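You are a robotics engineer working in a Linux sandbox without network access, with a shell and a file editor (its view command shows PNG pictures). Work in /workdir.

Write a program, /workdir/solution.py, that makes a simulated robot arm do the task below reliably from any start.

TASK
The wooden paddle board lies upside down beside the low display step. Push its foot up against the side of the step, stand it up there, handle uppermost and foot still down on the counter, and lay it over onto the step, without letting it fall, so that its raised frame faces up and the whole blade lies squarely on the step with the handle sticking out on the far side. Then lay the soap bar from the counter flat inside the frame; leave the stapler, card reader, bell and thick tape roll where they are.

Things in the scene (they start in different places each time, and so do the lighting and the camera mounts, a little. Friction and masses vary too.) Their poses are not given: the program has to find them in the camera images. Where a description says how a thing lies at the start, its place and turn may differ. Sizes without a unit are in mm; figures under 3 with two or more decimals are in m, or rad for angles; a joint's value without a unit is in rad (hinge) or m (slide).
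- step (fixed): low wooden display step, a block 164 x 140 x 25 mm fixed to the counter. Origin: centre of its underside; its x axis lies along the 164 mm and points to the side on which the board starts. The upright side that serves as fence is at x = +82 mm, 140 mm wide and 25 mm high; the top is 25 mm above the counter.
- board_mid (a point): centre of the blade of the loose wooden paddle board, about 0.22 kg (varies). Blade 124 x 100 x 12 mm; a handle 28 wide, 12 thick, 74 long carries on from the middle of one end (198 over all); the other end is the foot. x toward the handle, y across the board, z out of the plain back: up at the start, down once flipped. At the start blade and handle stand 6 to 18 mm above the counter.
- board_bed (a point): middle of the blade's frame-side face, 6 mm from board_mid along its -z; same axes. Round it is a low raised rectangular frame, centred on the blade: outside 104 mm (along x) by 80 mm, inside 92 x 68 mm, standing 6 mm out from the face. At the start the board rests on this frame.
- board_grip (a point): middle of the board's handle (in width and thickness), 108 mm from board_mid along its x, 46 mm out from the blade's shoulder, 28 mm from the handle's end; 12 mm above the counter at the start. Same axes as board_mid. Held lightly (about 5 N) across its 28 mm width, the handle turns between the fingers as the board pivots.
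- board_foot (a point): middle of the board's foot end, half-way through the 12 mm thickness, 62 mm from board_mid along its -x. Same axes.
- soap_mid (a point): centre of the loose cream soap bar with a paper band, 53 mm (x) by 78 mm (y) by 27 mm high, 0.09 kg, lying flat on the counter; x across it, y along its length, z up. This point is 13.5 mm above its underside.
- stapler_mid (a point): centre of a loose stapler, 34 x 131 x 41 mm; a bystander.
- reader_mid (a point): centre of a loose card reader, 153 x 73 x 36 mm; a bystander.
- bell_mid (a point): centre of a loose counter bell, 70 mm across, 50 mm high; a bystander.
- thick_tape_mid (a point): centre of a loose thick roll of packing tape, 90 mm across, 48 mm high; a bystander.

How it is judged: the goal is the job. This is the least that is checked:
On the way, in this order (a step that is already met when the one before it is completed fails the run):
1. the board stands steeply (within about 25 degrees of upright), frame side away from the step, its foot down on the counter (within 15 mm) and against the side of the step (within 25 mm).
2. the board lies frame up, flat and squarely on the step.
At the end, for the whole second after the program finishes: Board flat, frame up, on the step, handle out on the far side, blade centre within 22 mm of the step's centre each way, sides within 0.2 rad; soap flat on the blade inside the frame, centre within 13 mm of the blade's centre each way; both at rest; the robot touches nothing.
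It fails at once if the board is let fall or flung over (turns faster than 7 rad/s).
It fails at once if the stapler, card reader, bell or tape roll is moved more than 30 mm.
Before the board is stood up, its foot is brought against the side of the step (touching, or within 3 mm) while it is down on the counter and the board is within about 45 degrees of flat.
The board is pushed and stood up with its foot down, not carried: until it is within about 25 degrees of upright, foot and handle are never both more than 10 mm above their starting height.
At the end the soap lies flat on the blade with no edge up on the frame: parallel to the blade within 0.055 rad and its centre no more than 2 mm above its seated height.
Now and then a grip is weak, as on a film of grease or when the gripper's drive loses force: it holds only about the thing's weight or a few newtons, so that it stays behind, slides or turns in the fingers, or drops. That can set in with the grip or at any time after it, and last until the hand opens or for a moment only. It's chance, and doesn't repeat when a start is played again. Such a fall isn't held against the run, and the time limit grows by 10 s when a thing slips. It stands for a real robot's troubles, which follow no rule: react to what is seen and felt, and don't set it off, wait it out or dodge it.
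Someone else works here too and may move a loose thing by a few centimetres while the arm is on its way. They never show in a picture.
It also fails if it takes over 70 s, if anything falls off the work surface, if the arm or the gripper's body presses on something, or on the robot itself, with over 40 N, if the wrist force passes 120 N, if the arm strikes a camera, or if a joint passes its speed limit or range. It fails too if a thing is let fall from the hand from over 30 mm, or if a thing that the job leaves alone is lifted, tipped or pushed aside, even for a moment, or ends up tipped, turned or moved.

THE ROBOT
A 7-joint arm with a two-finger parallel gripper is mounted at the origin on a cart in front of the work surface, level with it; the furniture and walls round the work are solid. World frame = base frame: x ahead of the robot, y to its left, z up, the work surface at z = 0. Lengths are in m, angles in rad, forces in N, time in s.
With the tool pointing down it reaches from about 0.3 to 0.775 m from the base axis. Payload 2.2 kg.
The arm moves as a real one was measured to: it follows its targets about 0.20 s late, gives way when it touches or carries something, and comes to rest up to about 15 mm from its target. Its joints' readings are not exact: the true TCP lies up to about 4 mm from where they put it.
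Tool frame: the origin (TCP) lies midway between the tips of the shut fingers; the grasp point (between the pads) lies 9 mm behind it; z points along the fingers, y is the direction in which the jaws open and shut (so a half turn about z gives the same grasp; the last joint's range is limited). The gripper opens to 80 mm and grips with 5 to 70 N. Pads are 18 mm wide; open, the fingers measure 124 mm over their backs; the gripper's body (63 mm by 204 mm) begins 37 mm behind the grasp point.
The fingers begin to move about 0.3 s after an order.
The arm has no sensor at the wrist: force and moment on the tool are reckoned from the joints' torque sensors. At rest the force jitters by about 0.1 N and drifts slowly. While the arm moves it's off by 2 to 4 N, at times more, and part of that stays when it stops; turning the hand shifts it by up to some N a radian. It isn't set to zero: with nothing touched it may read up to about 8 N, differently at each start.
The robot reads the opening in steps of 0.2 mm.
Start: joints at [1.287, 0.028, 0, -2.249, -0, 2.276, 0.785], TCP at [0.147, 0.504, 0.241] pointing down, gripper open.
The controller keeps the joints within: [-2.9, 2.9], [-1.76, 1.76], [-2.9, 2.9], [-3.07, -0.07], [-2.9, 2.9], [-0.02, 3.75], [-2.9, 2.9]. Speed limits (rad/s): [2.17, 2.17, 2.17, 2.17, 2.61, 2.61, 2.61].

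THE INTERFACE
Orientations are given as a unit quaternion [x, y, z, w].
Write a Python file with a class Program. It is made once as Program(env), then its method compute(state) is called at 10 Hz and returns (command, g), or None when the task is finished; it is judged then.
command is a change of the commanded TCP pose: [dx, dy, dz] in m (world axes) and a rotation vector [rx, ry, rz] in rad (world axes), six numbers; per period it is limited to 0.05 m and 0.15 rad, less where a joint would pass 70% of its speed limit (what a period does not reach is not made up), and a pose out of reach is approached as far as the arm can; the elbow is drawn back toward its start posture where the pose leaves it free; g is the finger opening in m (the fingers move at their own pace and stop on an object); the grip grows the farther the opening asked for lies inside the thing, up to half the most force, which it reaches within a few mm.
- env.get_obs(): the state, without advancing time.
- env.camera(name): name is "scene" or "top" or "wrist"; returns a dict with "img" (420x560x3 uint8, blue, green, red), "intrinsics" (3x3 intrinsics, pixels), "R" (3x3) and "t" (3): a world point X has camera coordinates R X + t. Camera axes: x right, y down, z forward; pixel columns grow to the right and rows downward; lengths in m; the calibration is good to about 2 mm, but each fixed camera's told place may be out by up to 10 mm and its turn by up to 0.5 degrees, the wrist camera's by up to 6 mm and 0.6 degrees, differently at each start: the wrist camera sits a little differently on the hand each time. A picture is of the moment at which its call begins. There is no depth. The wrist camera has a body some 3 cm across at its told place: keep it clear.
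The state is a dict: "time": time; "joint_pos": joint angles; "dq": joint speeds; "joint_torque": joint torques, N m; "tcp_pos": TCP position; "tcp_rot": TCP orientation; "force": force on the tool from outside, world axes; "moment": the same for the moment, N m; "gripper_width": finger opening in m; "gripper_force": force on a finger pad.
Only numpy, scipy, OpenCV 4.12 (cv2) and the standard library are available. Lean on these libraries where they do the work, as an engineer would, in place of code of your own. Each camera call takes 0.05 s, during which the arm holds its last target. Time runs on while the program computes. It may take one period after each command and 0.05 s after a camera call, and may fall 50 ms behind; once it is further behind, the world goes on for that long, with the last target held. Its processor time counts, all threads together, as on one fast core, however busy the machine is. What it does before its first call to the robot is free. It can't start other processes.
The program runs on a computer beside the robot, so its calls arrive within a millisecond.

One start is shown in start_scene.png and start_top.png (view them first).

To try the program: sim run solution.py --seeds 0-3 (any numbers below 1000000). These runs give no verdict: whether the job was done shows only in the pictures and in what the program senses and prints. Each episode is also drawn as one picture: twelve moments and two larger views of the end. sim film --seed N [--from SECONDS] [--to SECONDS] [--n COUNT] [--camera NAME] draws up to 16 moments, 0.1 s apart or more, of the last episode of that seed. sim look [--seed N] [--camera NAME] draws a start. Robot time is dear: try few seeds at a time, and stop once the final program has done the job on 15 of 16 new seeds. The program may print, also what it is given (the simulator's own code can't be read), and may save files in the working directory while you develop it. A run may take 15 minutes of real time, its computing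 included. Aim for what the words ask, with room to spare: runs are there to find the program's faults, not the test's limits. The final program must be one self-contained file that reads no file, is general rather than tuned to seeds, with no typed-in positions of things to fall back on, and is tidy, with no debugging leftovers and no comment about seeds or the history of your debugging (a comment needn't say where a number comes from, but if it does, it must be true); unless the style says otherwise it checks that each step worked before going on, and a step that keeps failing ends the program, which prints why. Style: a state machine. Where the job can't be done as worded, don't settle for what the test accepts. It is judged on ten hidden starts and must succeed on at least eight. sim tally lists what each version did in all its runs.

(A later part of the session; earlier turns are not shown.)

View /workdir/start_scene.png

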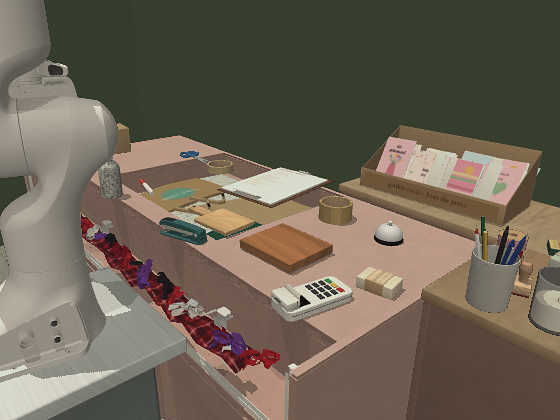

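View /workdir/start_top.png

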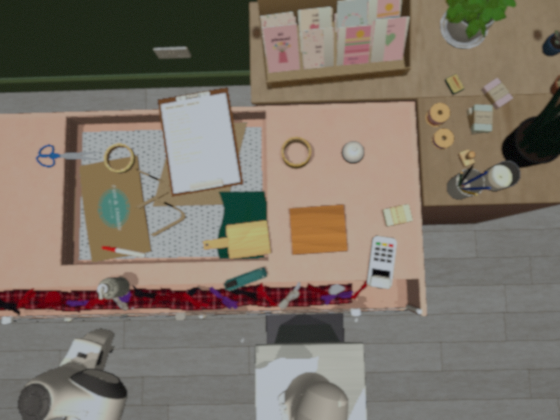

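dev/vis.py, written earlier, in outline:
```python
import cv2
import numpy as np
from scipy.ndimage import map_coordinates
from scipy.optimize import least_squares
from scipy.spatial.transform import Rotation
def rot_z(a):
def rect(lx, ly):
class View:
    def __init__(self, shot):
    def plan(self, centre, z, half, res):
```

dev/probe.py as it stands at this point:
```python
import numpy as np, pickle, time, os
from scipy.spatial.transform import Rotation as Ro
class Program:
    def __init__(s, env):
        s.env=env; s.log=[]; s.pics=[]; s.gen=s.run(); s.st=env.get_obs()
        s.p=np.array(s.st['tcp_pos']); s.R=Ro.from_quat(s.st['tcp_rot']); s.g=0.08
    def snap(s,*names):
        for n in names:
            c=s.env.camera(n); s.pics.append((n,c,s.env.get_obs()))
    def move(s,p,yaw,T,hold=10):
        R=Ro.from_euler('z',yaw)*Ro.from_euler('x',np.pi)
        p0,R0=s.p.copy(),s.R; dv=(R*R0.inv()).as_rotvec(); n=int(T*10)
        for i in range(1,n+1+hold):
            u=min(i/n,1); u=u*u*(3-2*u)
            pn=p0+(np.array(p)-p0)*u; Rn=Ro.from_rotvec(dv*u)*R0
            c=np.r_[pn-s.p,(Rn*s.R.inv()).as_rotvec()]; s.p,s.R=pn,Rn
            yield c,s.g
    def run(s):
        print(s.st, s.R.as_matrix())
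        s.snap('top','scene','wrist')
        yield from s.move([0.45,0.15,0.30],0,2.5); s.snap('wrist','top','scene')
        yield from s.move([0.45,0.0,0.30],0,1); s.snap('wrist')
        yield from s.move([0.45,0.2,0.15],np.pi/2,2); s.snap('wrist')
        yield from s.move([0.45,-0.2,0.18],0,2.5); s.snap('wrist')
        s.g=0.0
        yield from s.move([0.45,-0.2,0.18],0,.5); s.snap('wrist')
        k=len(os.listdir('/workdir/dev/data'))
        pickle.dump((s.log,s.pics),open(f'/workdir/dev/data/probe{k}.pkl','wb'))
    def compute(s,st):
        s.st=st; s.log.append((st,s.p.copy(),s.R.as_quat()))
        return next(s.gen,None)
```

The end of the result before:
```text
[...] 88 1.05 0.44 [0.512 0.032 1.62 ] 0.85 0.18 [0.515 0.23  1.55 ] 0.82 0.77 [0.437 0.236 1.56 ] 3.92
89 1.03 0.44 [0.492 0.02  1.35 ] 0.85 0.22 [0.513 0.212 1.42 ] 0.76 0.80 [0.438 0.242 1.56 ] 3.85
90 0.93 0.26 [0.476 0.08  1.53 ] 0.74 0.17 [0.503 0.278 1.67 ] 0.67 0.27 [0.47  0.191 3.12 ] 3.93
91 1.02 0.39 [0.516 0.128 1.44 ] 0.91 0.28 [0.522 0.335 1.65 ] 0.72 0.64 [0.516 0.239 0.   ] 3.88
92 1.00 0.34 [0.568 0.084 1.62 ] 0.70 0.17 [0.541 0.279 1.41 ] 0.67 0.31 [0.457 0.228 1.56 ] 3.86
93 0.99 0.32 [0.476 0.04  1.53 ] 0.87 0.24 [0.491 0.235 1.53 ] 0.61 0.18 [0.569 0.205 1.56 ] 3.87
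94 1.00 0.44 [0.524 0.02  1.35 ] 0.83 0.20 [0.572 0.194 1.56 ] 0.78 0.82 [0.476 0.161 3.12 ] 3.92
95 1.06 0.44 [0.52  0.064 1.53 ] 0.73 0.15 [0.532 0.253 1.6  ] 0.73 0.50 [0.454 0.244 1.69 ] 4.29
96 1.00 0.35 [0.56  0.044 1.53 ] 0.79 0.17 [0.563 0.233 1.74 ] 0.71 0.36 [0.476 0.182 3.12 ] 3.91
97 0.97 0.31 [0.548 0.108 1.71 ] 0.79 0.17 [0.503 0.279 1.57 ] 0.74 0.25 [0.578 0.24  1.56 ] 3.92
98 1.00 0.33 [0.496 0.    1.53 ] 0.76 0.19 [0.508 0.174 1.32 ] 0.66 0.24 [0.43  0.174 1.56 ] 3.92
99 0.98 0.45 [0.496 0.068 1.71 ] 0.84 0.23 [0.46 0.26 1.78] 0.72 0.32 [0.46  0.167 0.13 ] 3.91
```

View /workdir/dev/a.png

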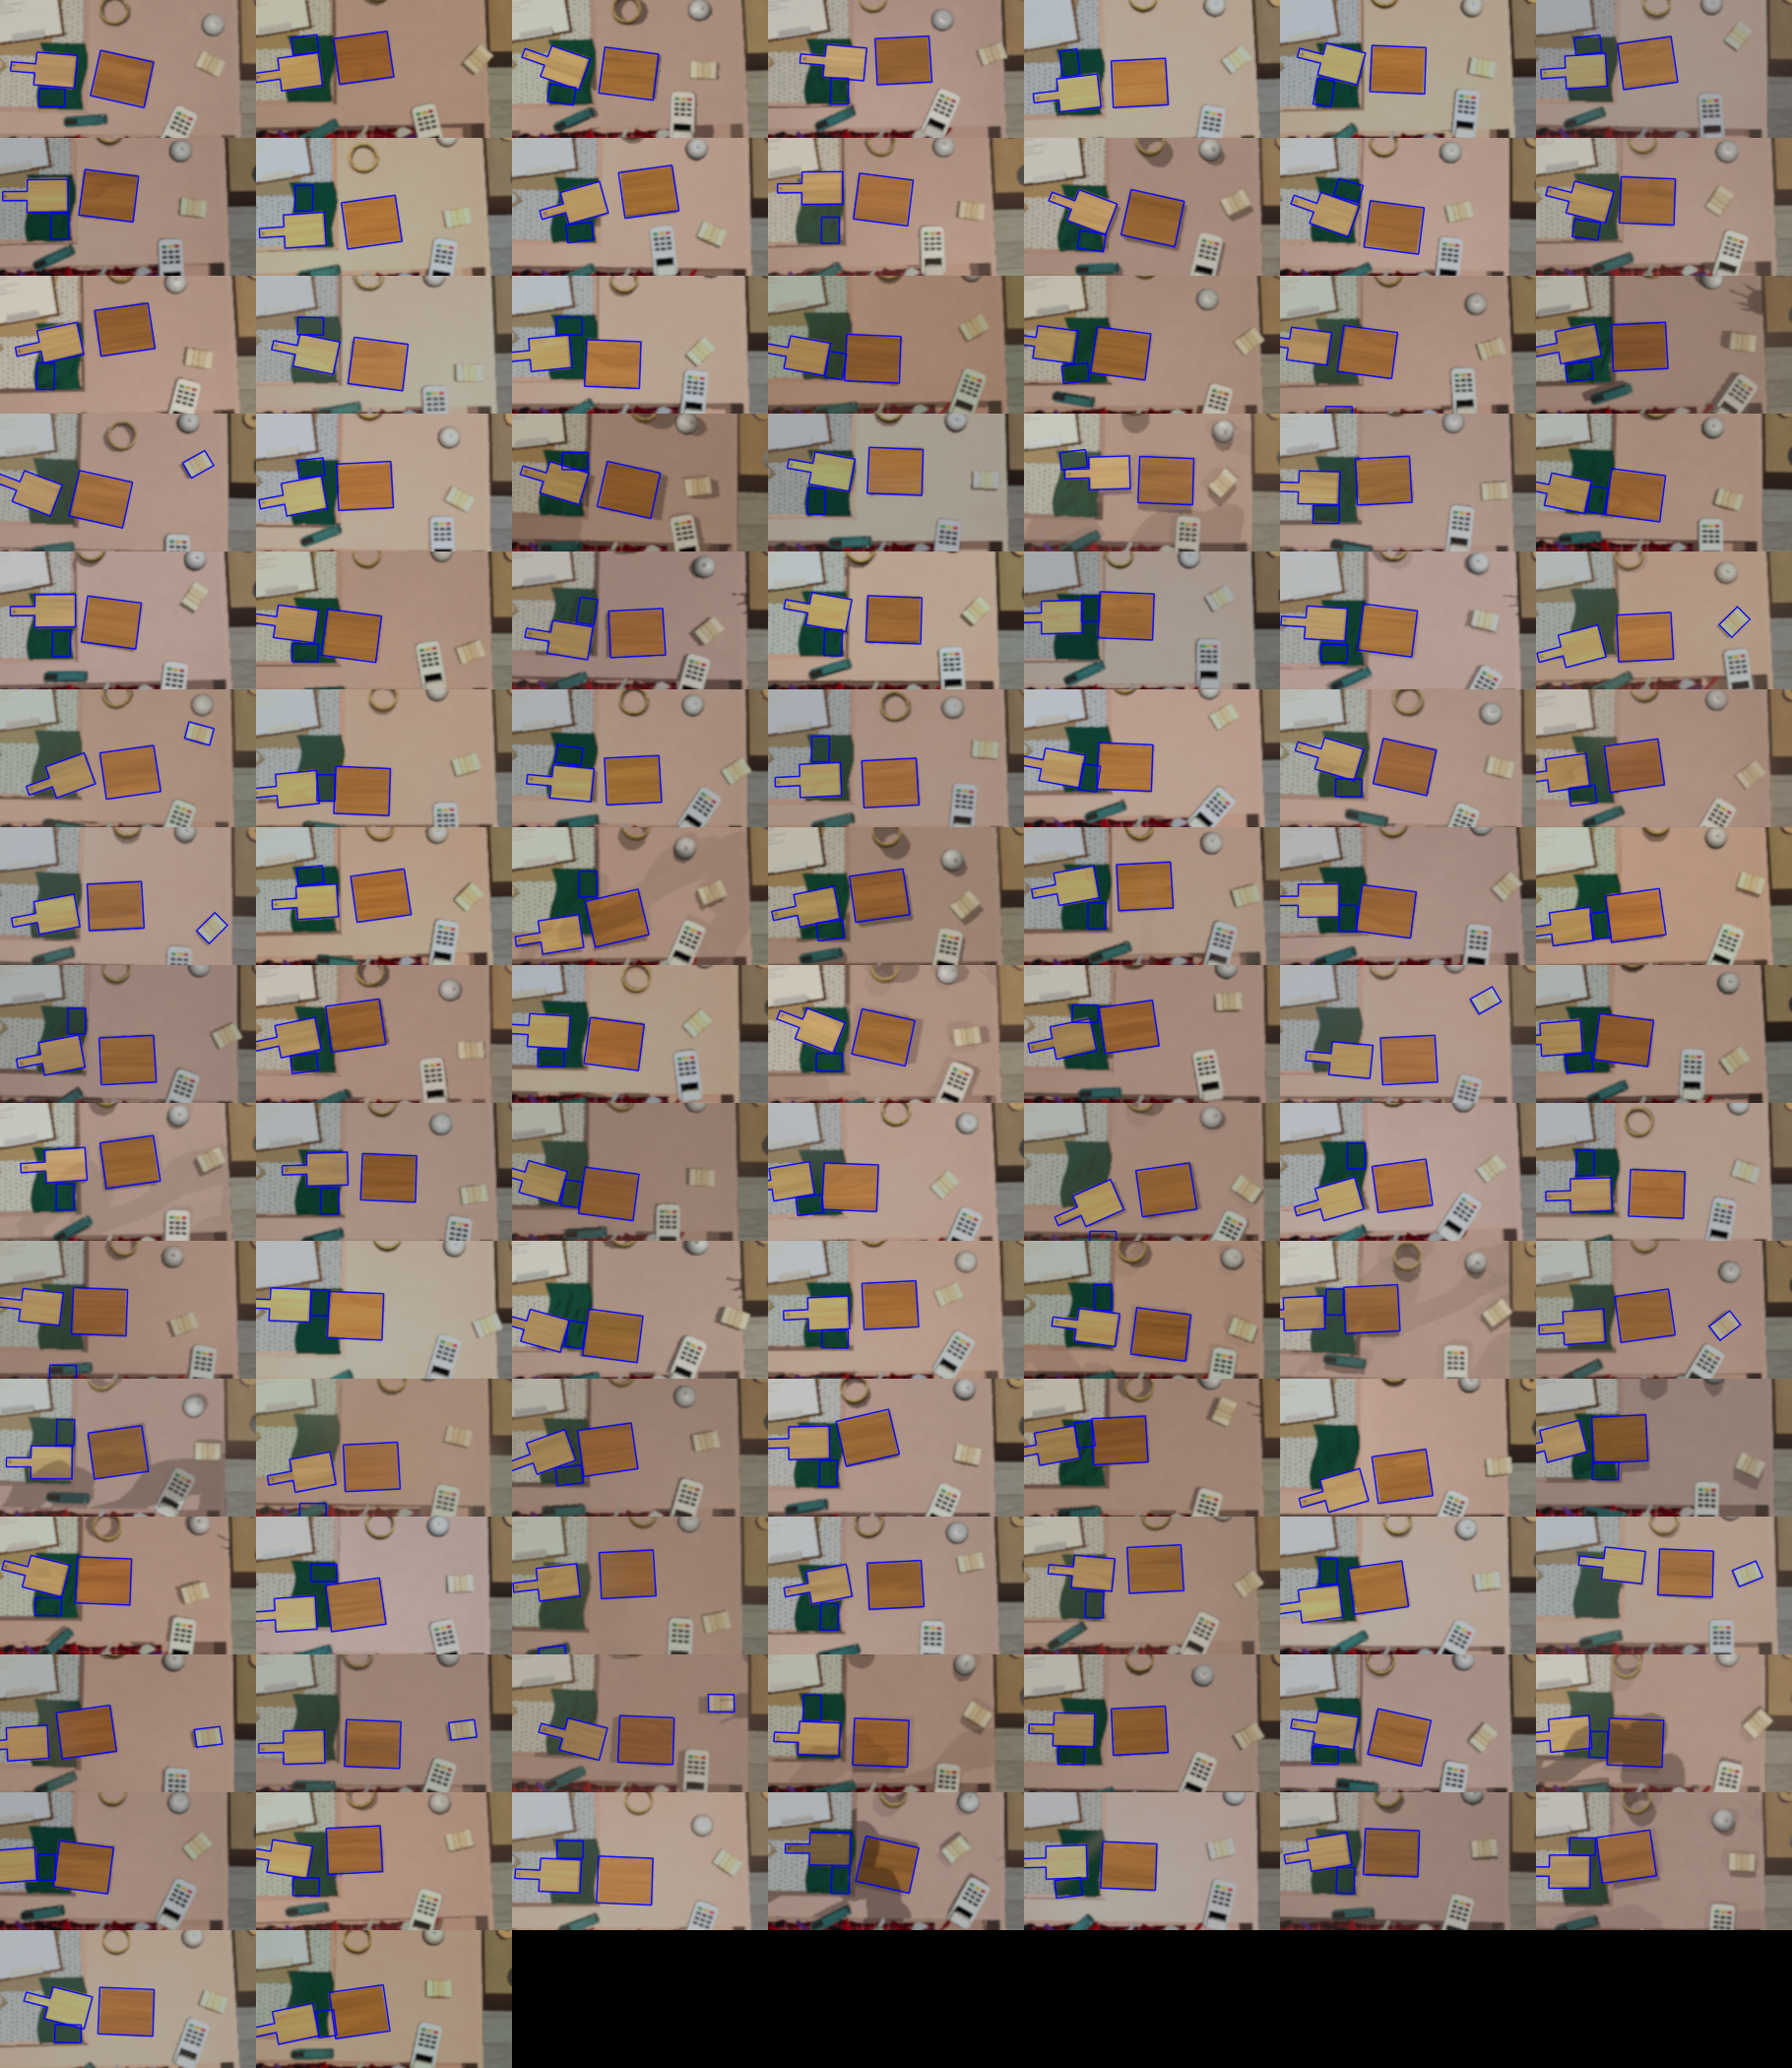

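```bash
cd /workdir && cat > dev/col.py <<'E'
import sys,pickle,time; sys.path.insert(0,'dev')
from vis import *
from multiprocessing import Pool
np.set_printoptions(precision=2,suppress=True,linewidth=200)
cv2.setNumThreads(1)
c=pickle.load(open('dev/data/probe0.pkl','rb'))[1][0][1]
def f(s):
    c['img']=cv2.imread(f'dev/top/{s}.png'); v=View(c)
    st=search(v,STEP,.025,[.5,0.03],.14,np.arange(1.2,1.9,.09),.004,[1,0,0]); y=st[1][2]
    bo=search(v,BOARD,.018,st[1][:2]+[0,.19],.08,y+np.arange(-.56,.6,.07),.003,[1,0,0])
    so=search(v,SOAP,.027,[.53,-.24],.15,np.arange(0,np.pi,.13),.003,[1,-1,0])
    def at(r,z,o,h):
        p=r[1][:2]+rot_z(r[1][2])[:2,:2]@o
        return np.median(v.plan(p,z,h,.002)[0].reshape(-1,3),0)
    return st[1],bo[1],so[1],so[0],np.array([at(st,.025,[0,0],.04),at(bo,.018,[0,0],.03),at(so,.027,[0,0],.012),at(so,.027,[.029,0],.004),at(st,0,[-.11,0],.01),np.median(v.feat.reshape(-1,3),0),v.feat.reshape(-1,3).mean(0)])
r=Pool(4).map(f,range(100)); pickle.dump(r,open('dev/truth.pkl','wb'))
A=np.array([x[4] for x in r]); print(np.sort([x[3] for x in r])[:10])
for ref in (None,4,5,6):
    B=A-(A[:,ref:ref+1] if ref else 0); print(ref)
    for i,n in enumerate('step board band soapend counter med mean'.split()): print(n,B[:,i].min(0),B[:,i].mean(0),B[:,i].max(0))
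S=np.array([x[2] for x in r]); print(S.min(0),S.max(0))
E
python3 dev/col.py
```

```text
[0.4  0.42 0.46 0.47 0.48 0.48 0.48 0.5  0.5  0.5 ]
None
step [0.43 0.3  1.56] [0.58 0.38 1.66] [0.72 0.44 1.74]
board [0.29 0.01 1.63] [0.4  0.17 1.78] [0.49 0.23 1.83]
band [ 0.14 -0.01  1.47] [0.22 0.07 1.82] [0.29 0.16 1.86]
soapend [-0.01 -0.05  1.49] [0.13 0.02 1.85] [0.21 0.14 1.88]
counter [0.04 0.04 1.7 ] [0.1  0.15 1.81] [0.16 0.21 1.86]
med [0.06 0.01 1.69] [0.11 0.04 1.72] [0.17 0.09 1.76]
mean [0.1  0.05 1.63] [0.15 0.08 1.67] [0.22 0.12 1.72]
4
step [ 0.32  0.17 -0.25] [ 0.47  0.23 -0.16] [ 0.57  0.34 -0.1 ]
board [ 0.24 -0.06 -0.18] [ 0.3   0.02 -0.03] [0.35 0.09 0.03]
band [ 0.04 -0.12 -0.39] [ 0.12 -0.08  0.01] [0.13 0.12 0.09]
soapend [-0.09 -0.21 -0.37] [ 0.03 -0.13  0.04] [0.05 0.1  0.14]
counter [0. 0. 0.] [0. 0. 0.] [0. 0. 0.]
med [-0.01 -0.16 -0.14] [ 0.01 -0.11 -0.09] [ 0.04 -0.02 -0.01]
mean [-0.   -0.13 -0.19] [ 0.05 -0.07 -0.14] [ 0.08  0.02 -0.06]
5
step [ 0.31  0.27 -0.19] [ 0.47  0.34 -0.07] [0.57 0.4  0.01]
board [ 0.23 -0.02 -0.09] [0.29 0.13 0.06] [0.34 0.19 0.11]
band [ 0.04 -0.03 -0.27] [0.11 0.03 0.1 ] [0.13 0.13 0.14]
soapend [-0.09 -0.08 -0.25] [ 0.02 -0.02  0.13] [0.05 0.12 0.16]
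counter [-0.04  0.02  0.01] [-0.01  0.11  0.09] [0.01 0.16 0.14]
med [0. 0. 0.] [0. 0. 0.] [0. 0. 0.]
mean [ 0.    0.02 -0.07] [ 0.04  0.04 -0.05] [ 0.06  0.06 -0.03]
6
step [ 0.26  0.24 -0.16] [ 0.42  0.3  -0.01] [0.55 0.37 0.06]
board [ 0.17 -0.05 -0.04] [0.25 0.09 0.11] [0.32 0.15 0.16]
band [ 0.02 -0.07 -0.23] [ 0.07 -0.01  0.15] [0.11 0.11 0.19]
soapend [-0.12 -0.11 -0.21] [-0.02 -0.06  0.18] [0.02 0.09 0.21]
counter [-0.08 -0.02  0.06] [-0.05  0.07  0.14] [0.   0.13 0.19]
med [-0.06 -0.06  0.03] [-0.04 -0.04  0.05] [-0.   -0.02  0.07]
mean [0. 0. 0.] [0. 0. 0.] [0. 0. 0.]
[ 0.43 -0.38  0.91] [ 0.66 -0.15  2.73]
```

```bash
cd /workdir && python3 - <<'E'
s=open('dev/probe.py').read()
a=s.index("        print(s.st"); b=s.index("        k=len")
s=s[:a]+'''        s.snap('top','scene','wrist')
        yield from s.move([0.51,0.25,0.24],np.pi/2,1.6,4); s.snap('wrist')
        yield from s.move([0.51,0.31,0.11],np.pi/2,.8,4); s.snap('wrist')
        yield from s.move([0.51,0.06,0.16],np.pi/2,1.2,4); s.snap('wrist')
        yield from s.move([0.53,0.04,0.16],0,1.6,4); s.snap('wrist')
        yield from s.move([0.51,0.02,0.16],-np.pi/2,1.6,4); s.snap('wrist')
        yield from s.move([0.51,0.02,0.28],-np.pi/2,.7,4); s.snap('wrist')
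        yield from s.move([0.53,-0.24,0.18],0,1.6,4); s.snap('wrist')
'''+s[b:]
open('dev/probe.py','w').write(s)
E
sim run dev/probe.py --seeds 24-28 | grep -v drawn; ls dev/data
python3 - <<'E'
import pickle,numpy as np,cv2
from scipy.spatial.transform import Rotation as Ro
np.set_printoptions(precision=4,suppress=True,linewidth=200)
rows=[]
for k in range(1,6):
  try: log,pics=pickle.load(open(f'/workdir/dev/data/probe{k}.pkl','rb'))
  except: continue
  n,c,st=pics[2];R=np.array(c['R']);t=np.array(c['t']);C=-R.T@t
  H=Ro.from_quat(st['tcp_rot']).as_matrix(); print(H.T@(C-st['tcp_pos']),(H.T@R.T).ravel(),np.array(c['intrinsics']).ravel()[[0,2,4,5]])
  rows.append(np.hstack([cv2.resize(pics[i][1]['img'],None,fx=.7,fy=.7) for i in (3,4,5,7,9)]))
cv2.imwrite('/workdir/dev/a.png',np.vstack(rows))
E
```

View /workdir/dev/a.png

```text
seed 24: ran (13.7 s)
  peaks (forces smoothed over 0.04 s; joint_speed as a share of its limit): {'wrist_N': 1.52, 'joint_speed': 0.68}; upsets: ['soap was moved 35 mm at 11.4 s']
seed 25: ran (13.7 s)
  peaks (forces smoothed over 0.04 s; joint_speed as a share of its limit): {'wrist_N': 1.51, 'joint_speed': 0.68}
seed 26: ran (13.7 s)
  peaks (forces smoothed over 0.04 s; joint_speed as a share of its limit): {'wrist_N': 1.51, 'joint_speed': 0.68}
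seed 27: ran (13.75 s, 0.05 s of it while the program computed)
  peaks (forces smoothed over 0.04 s; joint_speed as a share of its limit): {'wrist_N': 1.51, 'joint_speed': 0.68}; upsets: ['soap was moved 32 mm at 11.3 s']
seed 28: ran (13.7 s)
  peaks (forces smoothed over 0.04 s; joint_speed as a share of its limit): {'wrist_N': 1.53, 'joint_speed': 0.68}
5 run
probe0.pkl
probe1.pkl
probe2.pkl
probe3.pkl
probe4.pkl
probe5.pkl
[ 0.0792 -0.0166 -0.0923] [-0.0003 -0.9318 -0.3629  1.     -0.0001 -0.0006  0.0005 -0.3629  0.9318] [395.8285 276.4923 395.8285 212.5613]
[ 0.0792 -0.0166 -0.0923] [-0.0003 -0.9318 -0.3629  1.     -0.0001 -0.0006  0.0005 -0.3629  0.9318] [395.8285 276.4923 395.8285 212.5613]
[ 0.0792 -0.0165 -0.0923] [-0.0004 -0.9318 -0.3629  1.     -0.0002 -0.0006  0.0005 -0.3629  0.9318] [395.8285 276.4923 395.8285 212.5613]
[ 0.0792 -0.0165 -0.0923] [-0.0004 -0.9318 -0.3629  1.     -0.0001 -0.0006  0.0005 -0.3629  0.9318] [395.8285 276.4923 395.8285 212.5613]
[ 0.0792 -0.0165 -0.0923] [-0.0004 -0.9318 -0.3629  1.     -0.0001 -0.0006  0.0005 -0.3629  0.9318] [395.8285 276.4923 395.8285 212.5613]
```

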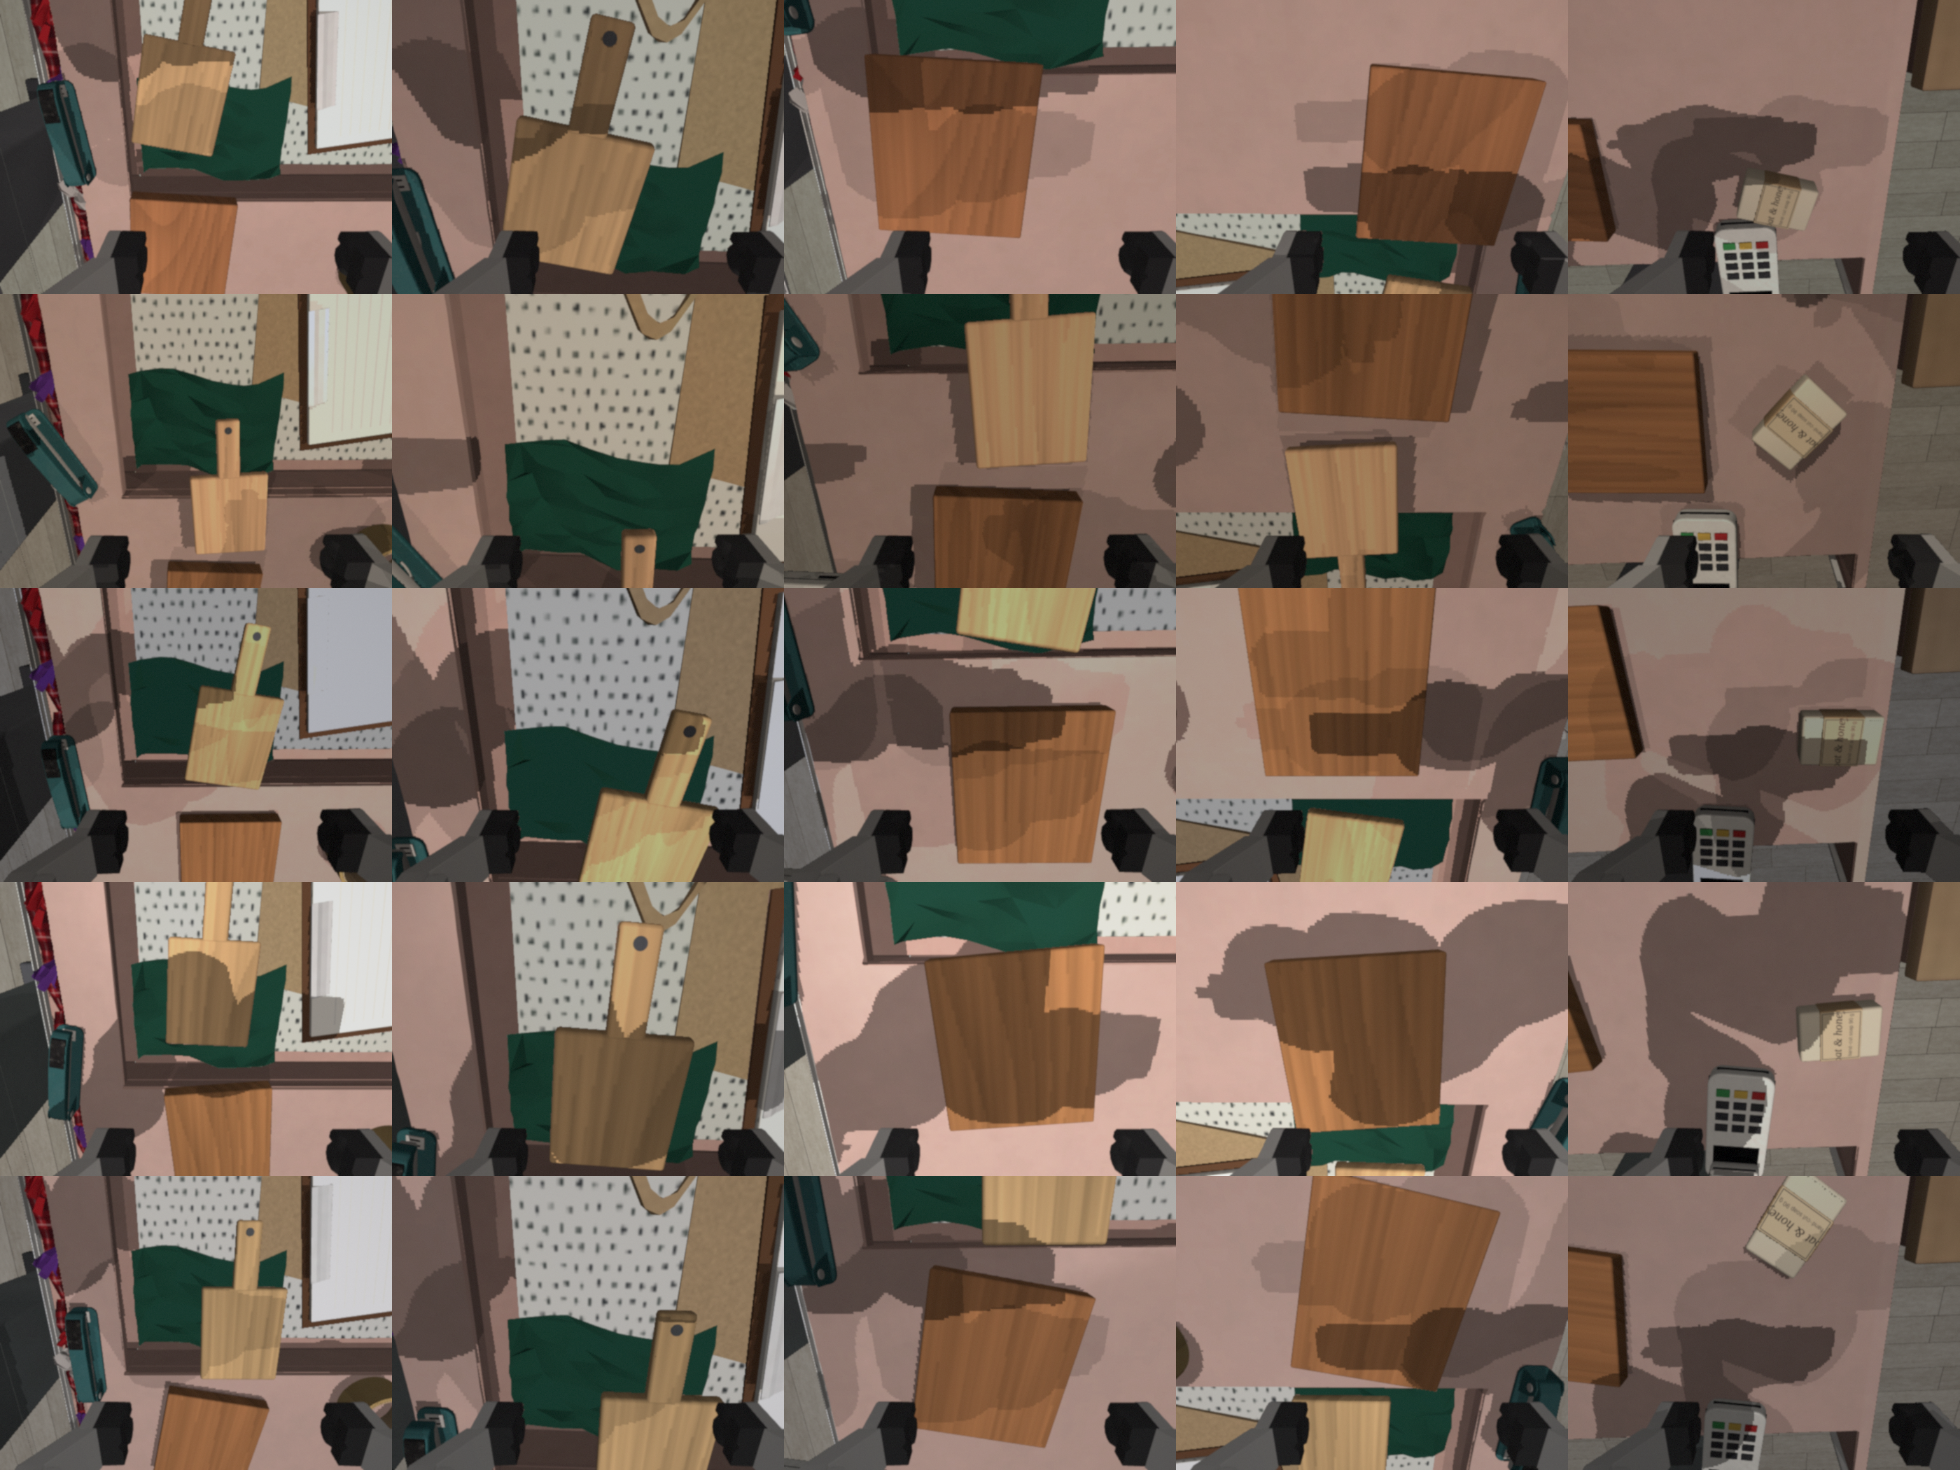

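```bash
cd /workdir && cat >> dev/vis.py <<'E'

def project(view,P):
    q=(P@view.R.T+view.t)@view.K.T
    return q[:,:2]/q[:,2:]

def silhouette(outline, z0, z1, eye, pitch=0.006):
    P,D=[],[]
    for a,b in zip(np.roll(outline,1,0),outline):
        n=np.linalg.norm(b-a); d=(b-a)/n
        facing=np.dot(eye[:2]-a,[d[1],-d[0]])>0
        for s in np.linspace(.005,n-.005,max(2,int(n/pitch))):
            P.append([*(a+s*d),z0 if facing else z1]); D.append([*d,0])
    return np.array(P),np.array(D)

def edges(view,P,D,span):
    p=project(view,P); t=project(view,P+.001*D)-p; t/=np.linalg.norm(t,axis=1,keepdims=True)
    n=t[:,::-1]*[1,-1]
    b=np.arange(-span-2,span+3); a=np.arange(-3,4)
    q=np.float32(p[:,None,None]+b[:,None,None]*n[:,None,None]+a[:,None]*t[:,None,None]).reshape(len(p),-1,2)
    f=cv2.remap(view.feat,q,None,cv2.INTER_LINEAR).reshape(len(p),len(b),len(a),-1).mean(2)
    seen=cv2.remap(view.valid,q,None,cv2.INTER_NEAREST).min(1)>0
    g=np.linalg.norm(f[:,2:]-f[:,:-2],axis=2)
    mid=g[:,1:-1]; peak=(mid>=g[:,:-2])&(mid>=g[:,2:])
    i=(np.minimum(mid,.15)*peak*np.exp(-.5*(b[2:-2]/span)**2)).argmax(1); k=np.arange(len(p))
    l,m,r=g[k,i],g[k,i+1],g[k,i+2]
    off=b[i+2]+np.clip(.5*(l-r)/np.minimum(l-2*m+r,-1e-6),-.5,.5)
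    return p+off[:,None]*n,n,seen&peak[k,i]&(m>.025),seen

def place(P,pose):
    return P@rot_z(pose[2]).T+[pose[0],pose[1],pose[3]]

def refine(view,outline,z0,z1,pose,spans=(6,3,2)):
    pose=np.r_[pose[:3],0.]
    for span in spans:
        eye=(-view.R.T@view.t-[*pose[:2],0])@rot_z(pose[2])
        P,D=silhouette(outline,z0,z1,eye)
        q,n,ok,seen=edges(view,place(P,pose),D@rot_z(pose[2]).T,span)
        p0=pose.copy()
        res=lambda x:np.r_[((project(view,place(P[ok],x))-q[ok])*n[ok]).sum(1),(x-p0)/[.01,.01,.1,.01]]
        r=least_squares(res,pose,loss='cauchy',f_scale=span/4,x_scale=[.001,.001,.01,.001],max_nfev=15); pose=r.x
    inl=np.abs(r.fun[:-4])<1
    return pose,inl.sum()/max(seen.sum(),1),(P[ok][inl],q[ok][inl],n[ok][inl])
E
cat > dev/cal.py <<'E'
import sys,pickle,time; sys.path.insert(0,'dev')
from vis import *
np.set_printoptions(precision=4,suppress=True,linewidth=200)
rows=[];out=[]
for k in range(1,6):
    log,pics=pickle.load(open(f'dev/data/probe{k}.pkl','rb'))
    v=View(pics[0][1]); st=search(v,STEP,.025,[.5,0.03],.14,np.arange(1.2,1.9,.05),.003,[1,0,0])[1]
    print(k,'top',refine(v,STEP,0,.025,st,(2,2))[:2]); obs=[];ims=[]
    for i in (3,5,6,7,8):
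        c=pics[i][1]; v=View(c); v.valid[305:,:240]=0; v.valid[305:,440:]=0
        r=search(v,STEP,.025,st,.03,st[2]+np.arange(-.08,.09,.02),.002,[1,0,0])
        pose,q,ob=refine(v,STEP,0,.025,r[1]); print('  ',r[0],pose,q,len(ob[0]))
        obs.append((v,ob,pics[i][2])); im=c['img'].copy()
        for p in ob[1]: cv2.circle(im,np.int32(p*16),16,(255,0,0),-1,cv2.LINE_AA,4)
        ims.append(cv2.resize(im,None,fx=.7,fy=.7))
    rows.append(np.hstack(ims))
    def res(x):
        o=[]
        for v,(P,q,n),s in obs:
            Xc=(place(P,x[:4])@v.R.T+v.t-x[4:7])@Rotation.from_rotvec(x[7:10]).as_matrix()
            p=Xc@v.K.T; o.append(((p[:,:2]/p[:,2:]-q)*n).sum(1))
        return np.r_[np.concatenate(o),x[3]/.0005,x[4:7]/.003,x[7:]/.005]
    r=least_squares(res,np.r_[pose,np.zeros(6)],x_scale=.001,loss='soft_l1'); print(' fit',r.x,np.std(r.fun)); out.append(r.x)
pickle.dump(out,open('dev/cal.pkl','wb'))
cv2.imwrite('dev/a.png',np.vstack(rows))
ims=[]
for k in range(1,6):
    im=pickle.load(open(f'dev/data/probe{k}.pkl','rb'))[1][6][1]['img']
    im=np.uint8(255*(im/255.)**.6)
    ims.append(cv2.resize(np.hstack([im[300:,110:230],im[300:,440:]]),None,fx=4,fy=4,interpolation=cv2.INTER_CUBIC))
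cv2.imwrite('dev/b.png',np.vstack([np.hstack(ims[:2]),np.hstack(ims[2:4])]))
E
python3 dev/cal.py
```

View /workdir/dev/b.png

```text
1 top (array([0.473 , 0.0477, 1.5022, 0.012 ]), np.float64(0.76))
   0.6214381 [ 0.4775  0.06    1.4949 -0.0056] 0.4057971014492754 28
   0.8002969 [ 0.4753  0.0469  1.496  -0.0048] 0.8823529411764706 75
   0.84609604 [ 0.4728  0.0432  1.4887 -0.003 ] 0.6352941176470588 54
   0.8758389 [ 0.4667  0.0478  1.4965 -0.004 ] 0.9340659340659341 85
   0.95362043 [ 0.4677  0.045   1.4916 -0.0052] 0.99 99
 fit [ 0.4712  0.0477  1.4861 -0.0001 -0.0051 -0.0042 -0.0032 -0.0187  0.0031  0.0117] 0.7228165434901215
2 top (array([ 0.5176, -0.0845,  1.5224, -0.0395]), np.float64(1.0))
   0.26648444 [ 0.525  -0.0658  1.6158  0.0042] 0.7241379310344828 21
   0.56247604 [ 0.5221 -0.071   1.5149 -0.0013] 0.4222222222222222 19
   0.6299449 [ 0.5233 -0.071   1.5135 -0.001 ] 0.5555555555555556 30
   0.56430954 [ 0.5305 -0.077   1.5178  0.0003] 1.0 52
   0.5855766 [ 0.5324 -0.08    1.5126  0.0003] 1.0 54
 fit [ 0.5247 -0.0811  1.4988 -0.0001  0.0019 -0.0116 -0.0032 -0.0323  0.0075  0.0216] 1.4362907639835603
3 top (array([ 0.5396,  0.003 ,  1.577 , -0.0349]), np.float64(1.0))
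   0.7100082 [ 0.5448  0.0121  1.5666 -0.0039] 0.6 39
   0.84339887 [ 0.5447 -0.0077  1.5667 -0.005 ] 0.8372093023255814 72
   0.9579062 [ 0.5542 -0.0047  1.5693 -0.0039] 0.92 92
   0.801641 [ 0.5551 -0.0146  1.5733 -0.0031] 0.9726027397260274 71
   0.8474745 [ 0.5569 -0.0176  1.5684 -0.0033] 1.0 75
 fit [ 0.5496 -0.0113  1.5605 -0.      0.0039  0.0027 -0.0016 -0.0085  0.0061  0.0103] 1.3653546648298036
4 top (array([ 0.5192,  0.0529,  1.6481, -0.0049]), np.float64(0.68))
   0.7245771 [0.5313 0.0429 1.6416 0.001 ] 0.7413793103448276 43
   0.90547645 [0.5333 0.0376 1.6438 0.0007] 0.9886363636363636 87
   1.042517 [0.5297 0.0452 1.6373 0.0007] 0.91 91
   0.8839318 [0.5369 0.0496 1.6424 0.0007] 0.9642857142857143 81
   1.0154448 [0.5388 0.0475 1.6393 0.0007] 0.91 91
 fit [ 0.5353  0.0435  1.6424 -0.     -0.0008 -0.0089 -0.0009 -0.0118  0.0106  0.0012] 0.8407292208586554
5 top (array([ 0.5134,  0.0189,  1.3901, -0.0379]), np.float64(1.0))
   0.5865511 [ 0.5179  0.0265  1.3724 -0.0066] 0.5102040816326531 25
   0.90510726 [ 0.5133  0.0089  1.3746 -0.0038] 0.8470588235294118 72
   0.9427954 [ 0.5187  0.0097  1.3765 -0.0047] 0.8556701030927835 83
   0.8835665 [ 0.5184  0.0042  1.3764 -0.0043] 0.9893617021276596 93
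   0.9582708 [ 0.5194  0.0009  1.3742 -0.0059] 1.0 98
 fit [ 0.5153  0.0064  1.3568 -0.0001  0.0037 -0.0037 -0.0027 -0.0276 -0.0034  0.0195] 1.6162757674417354
```

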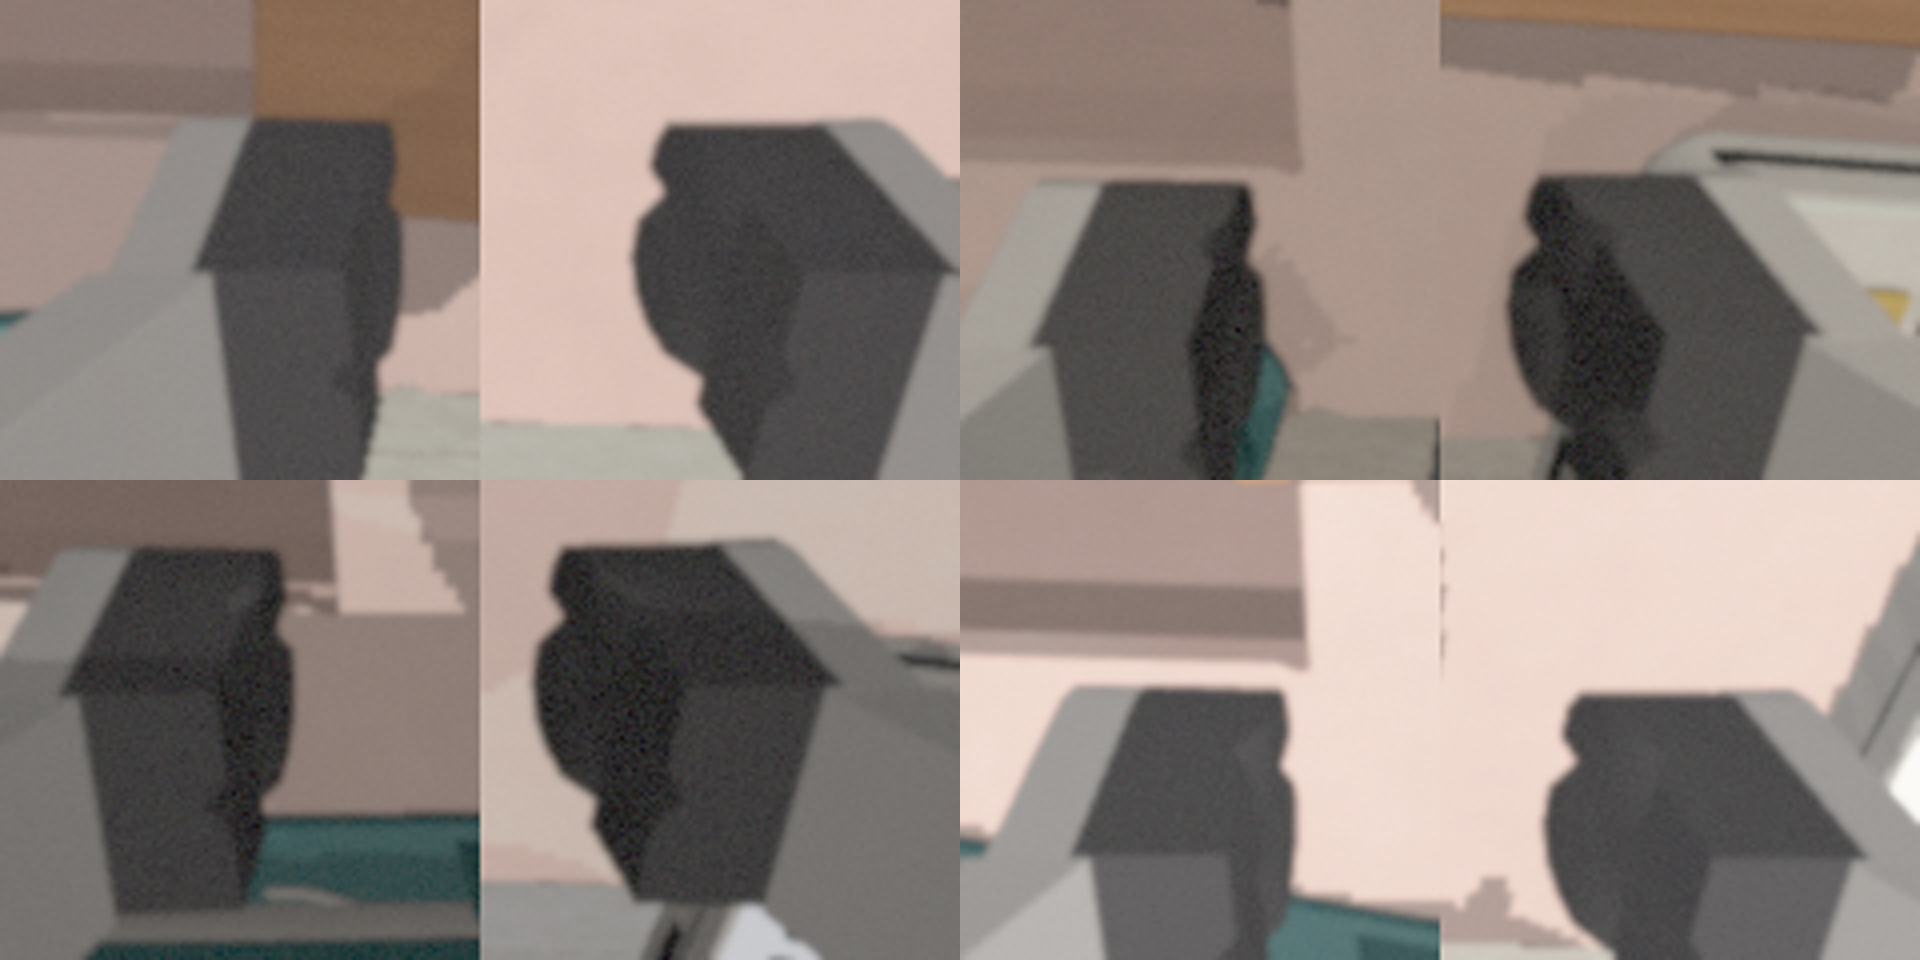

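View /workdir/dev/a.png

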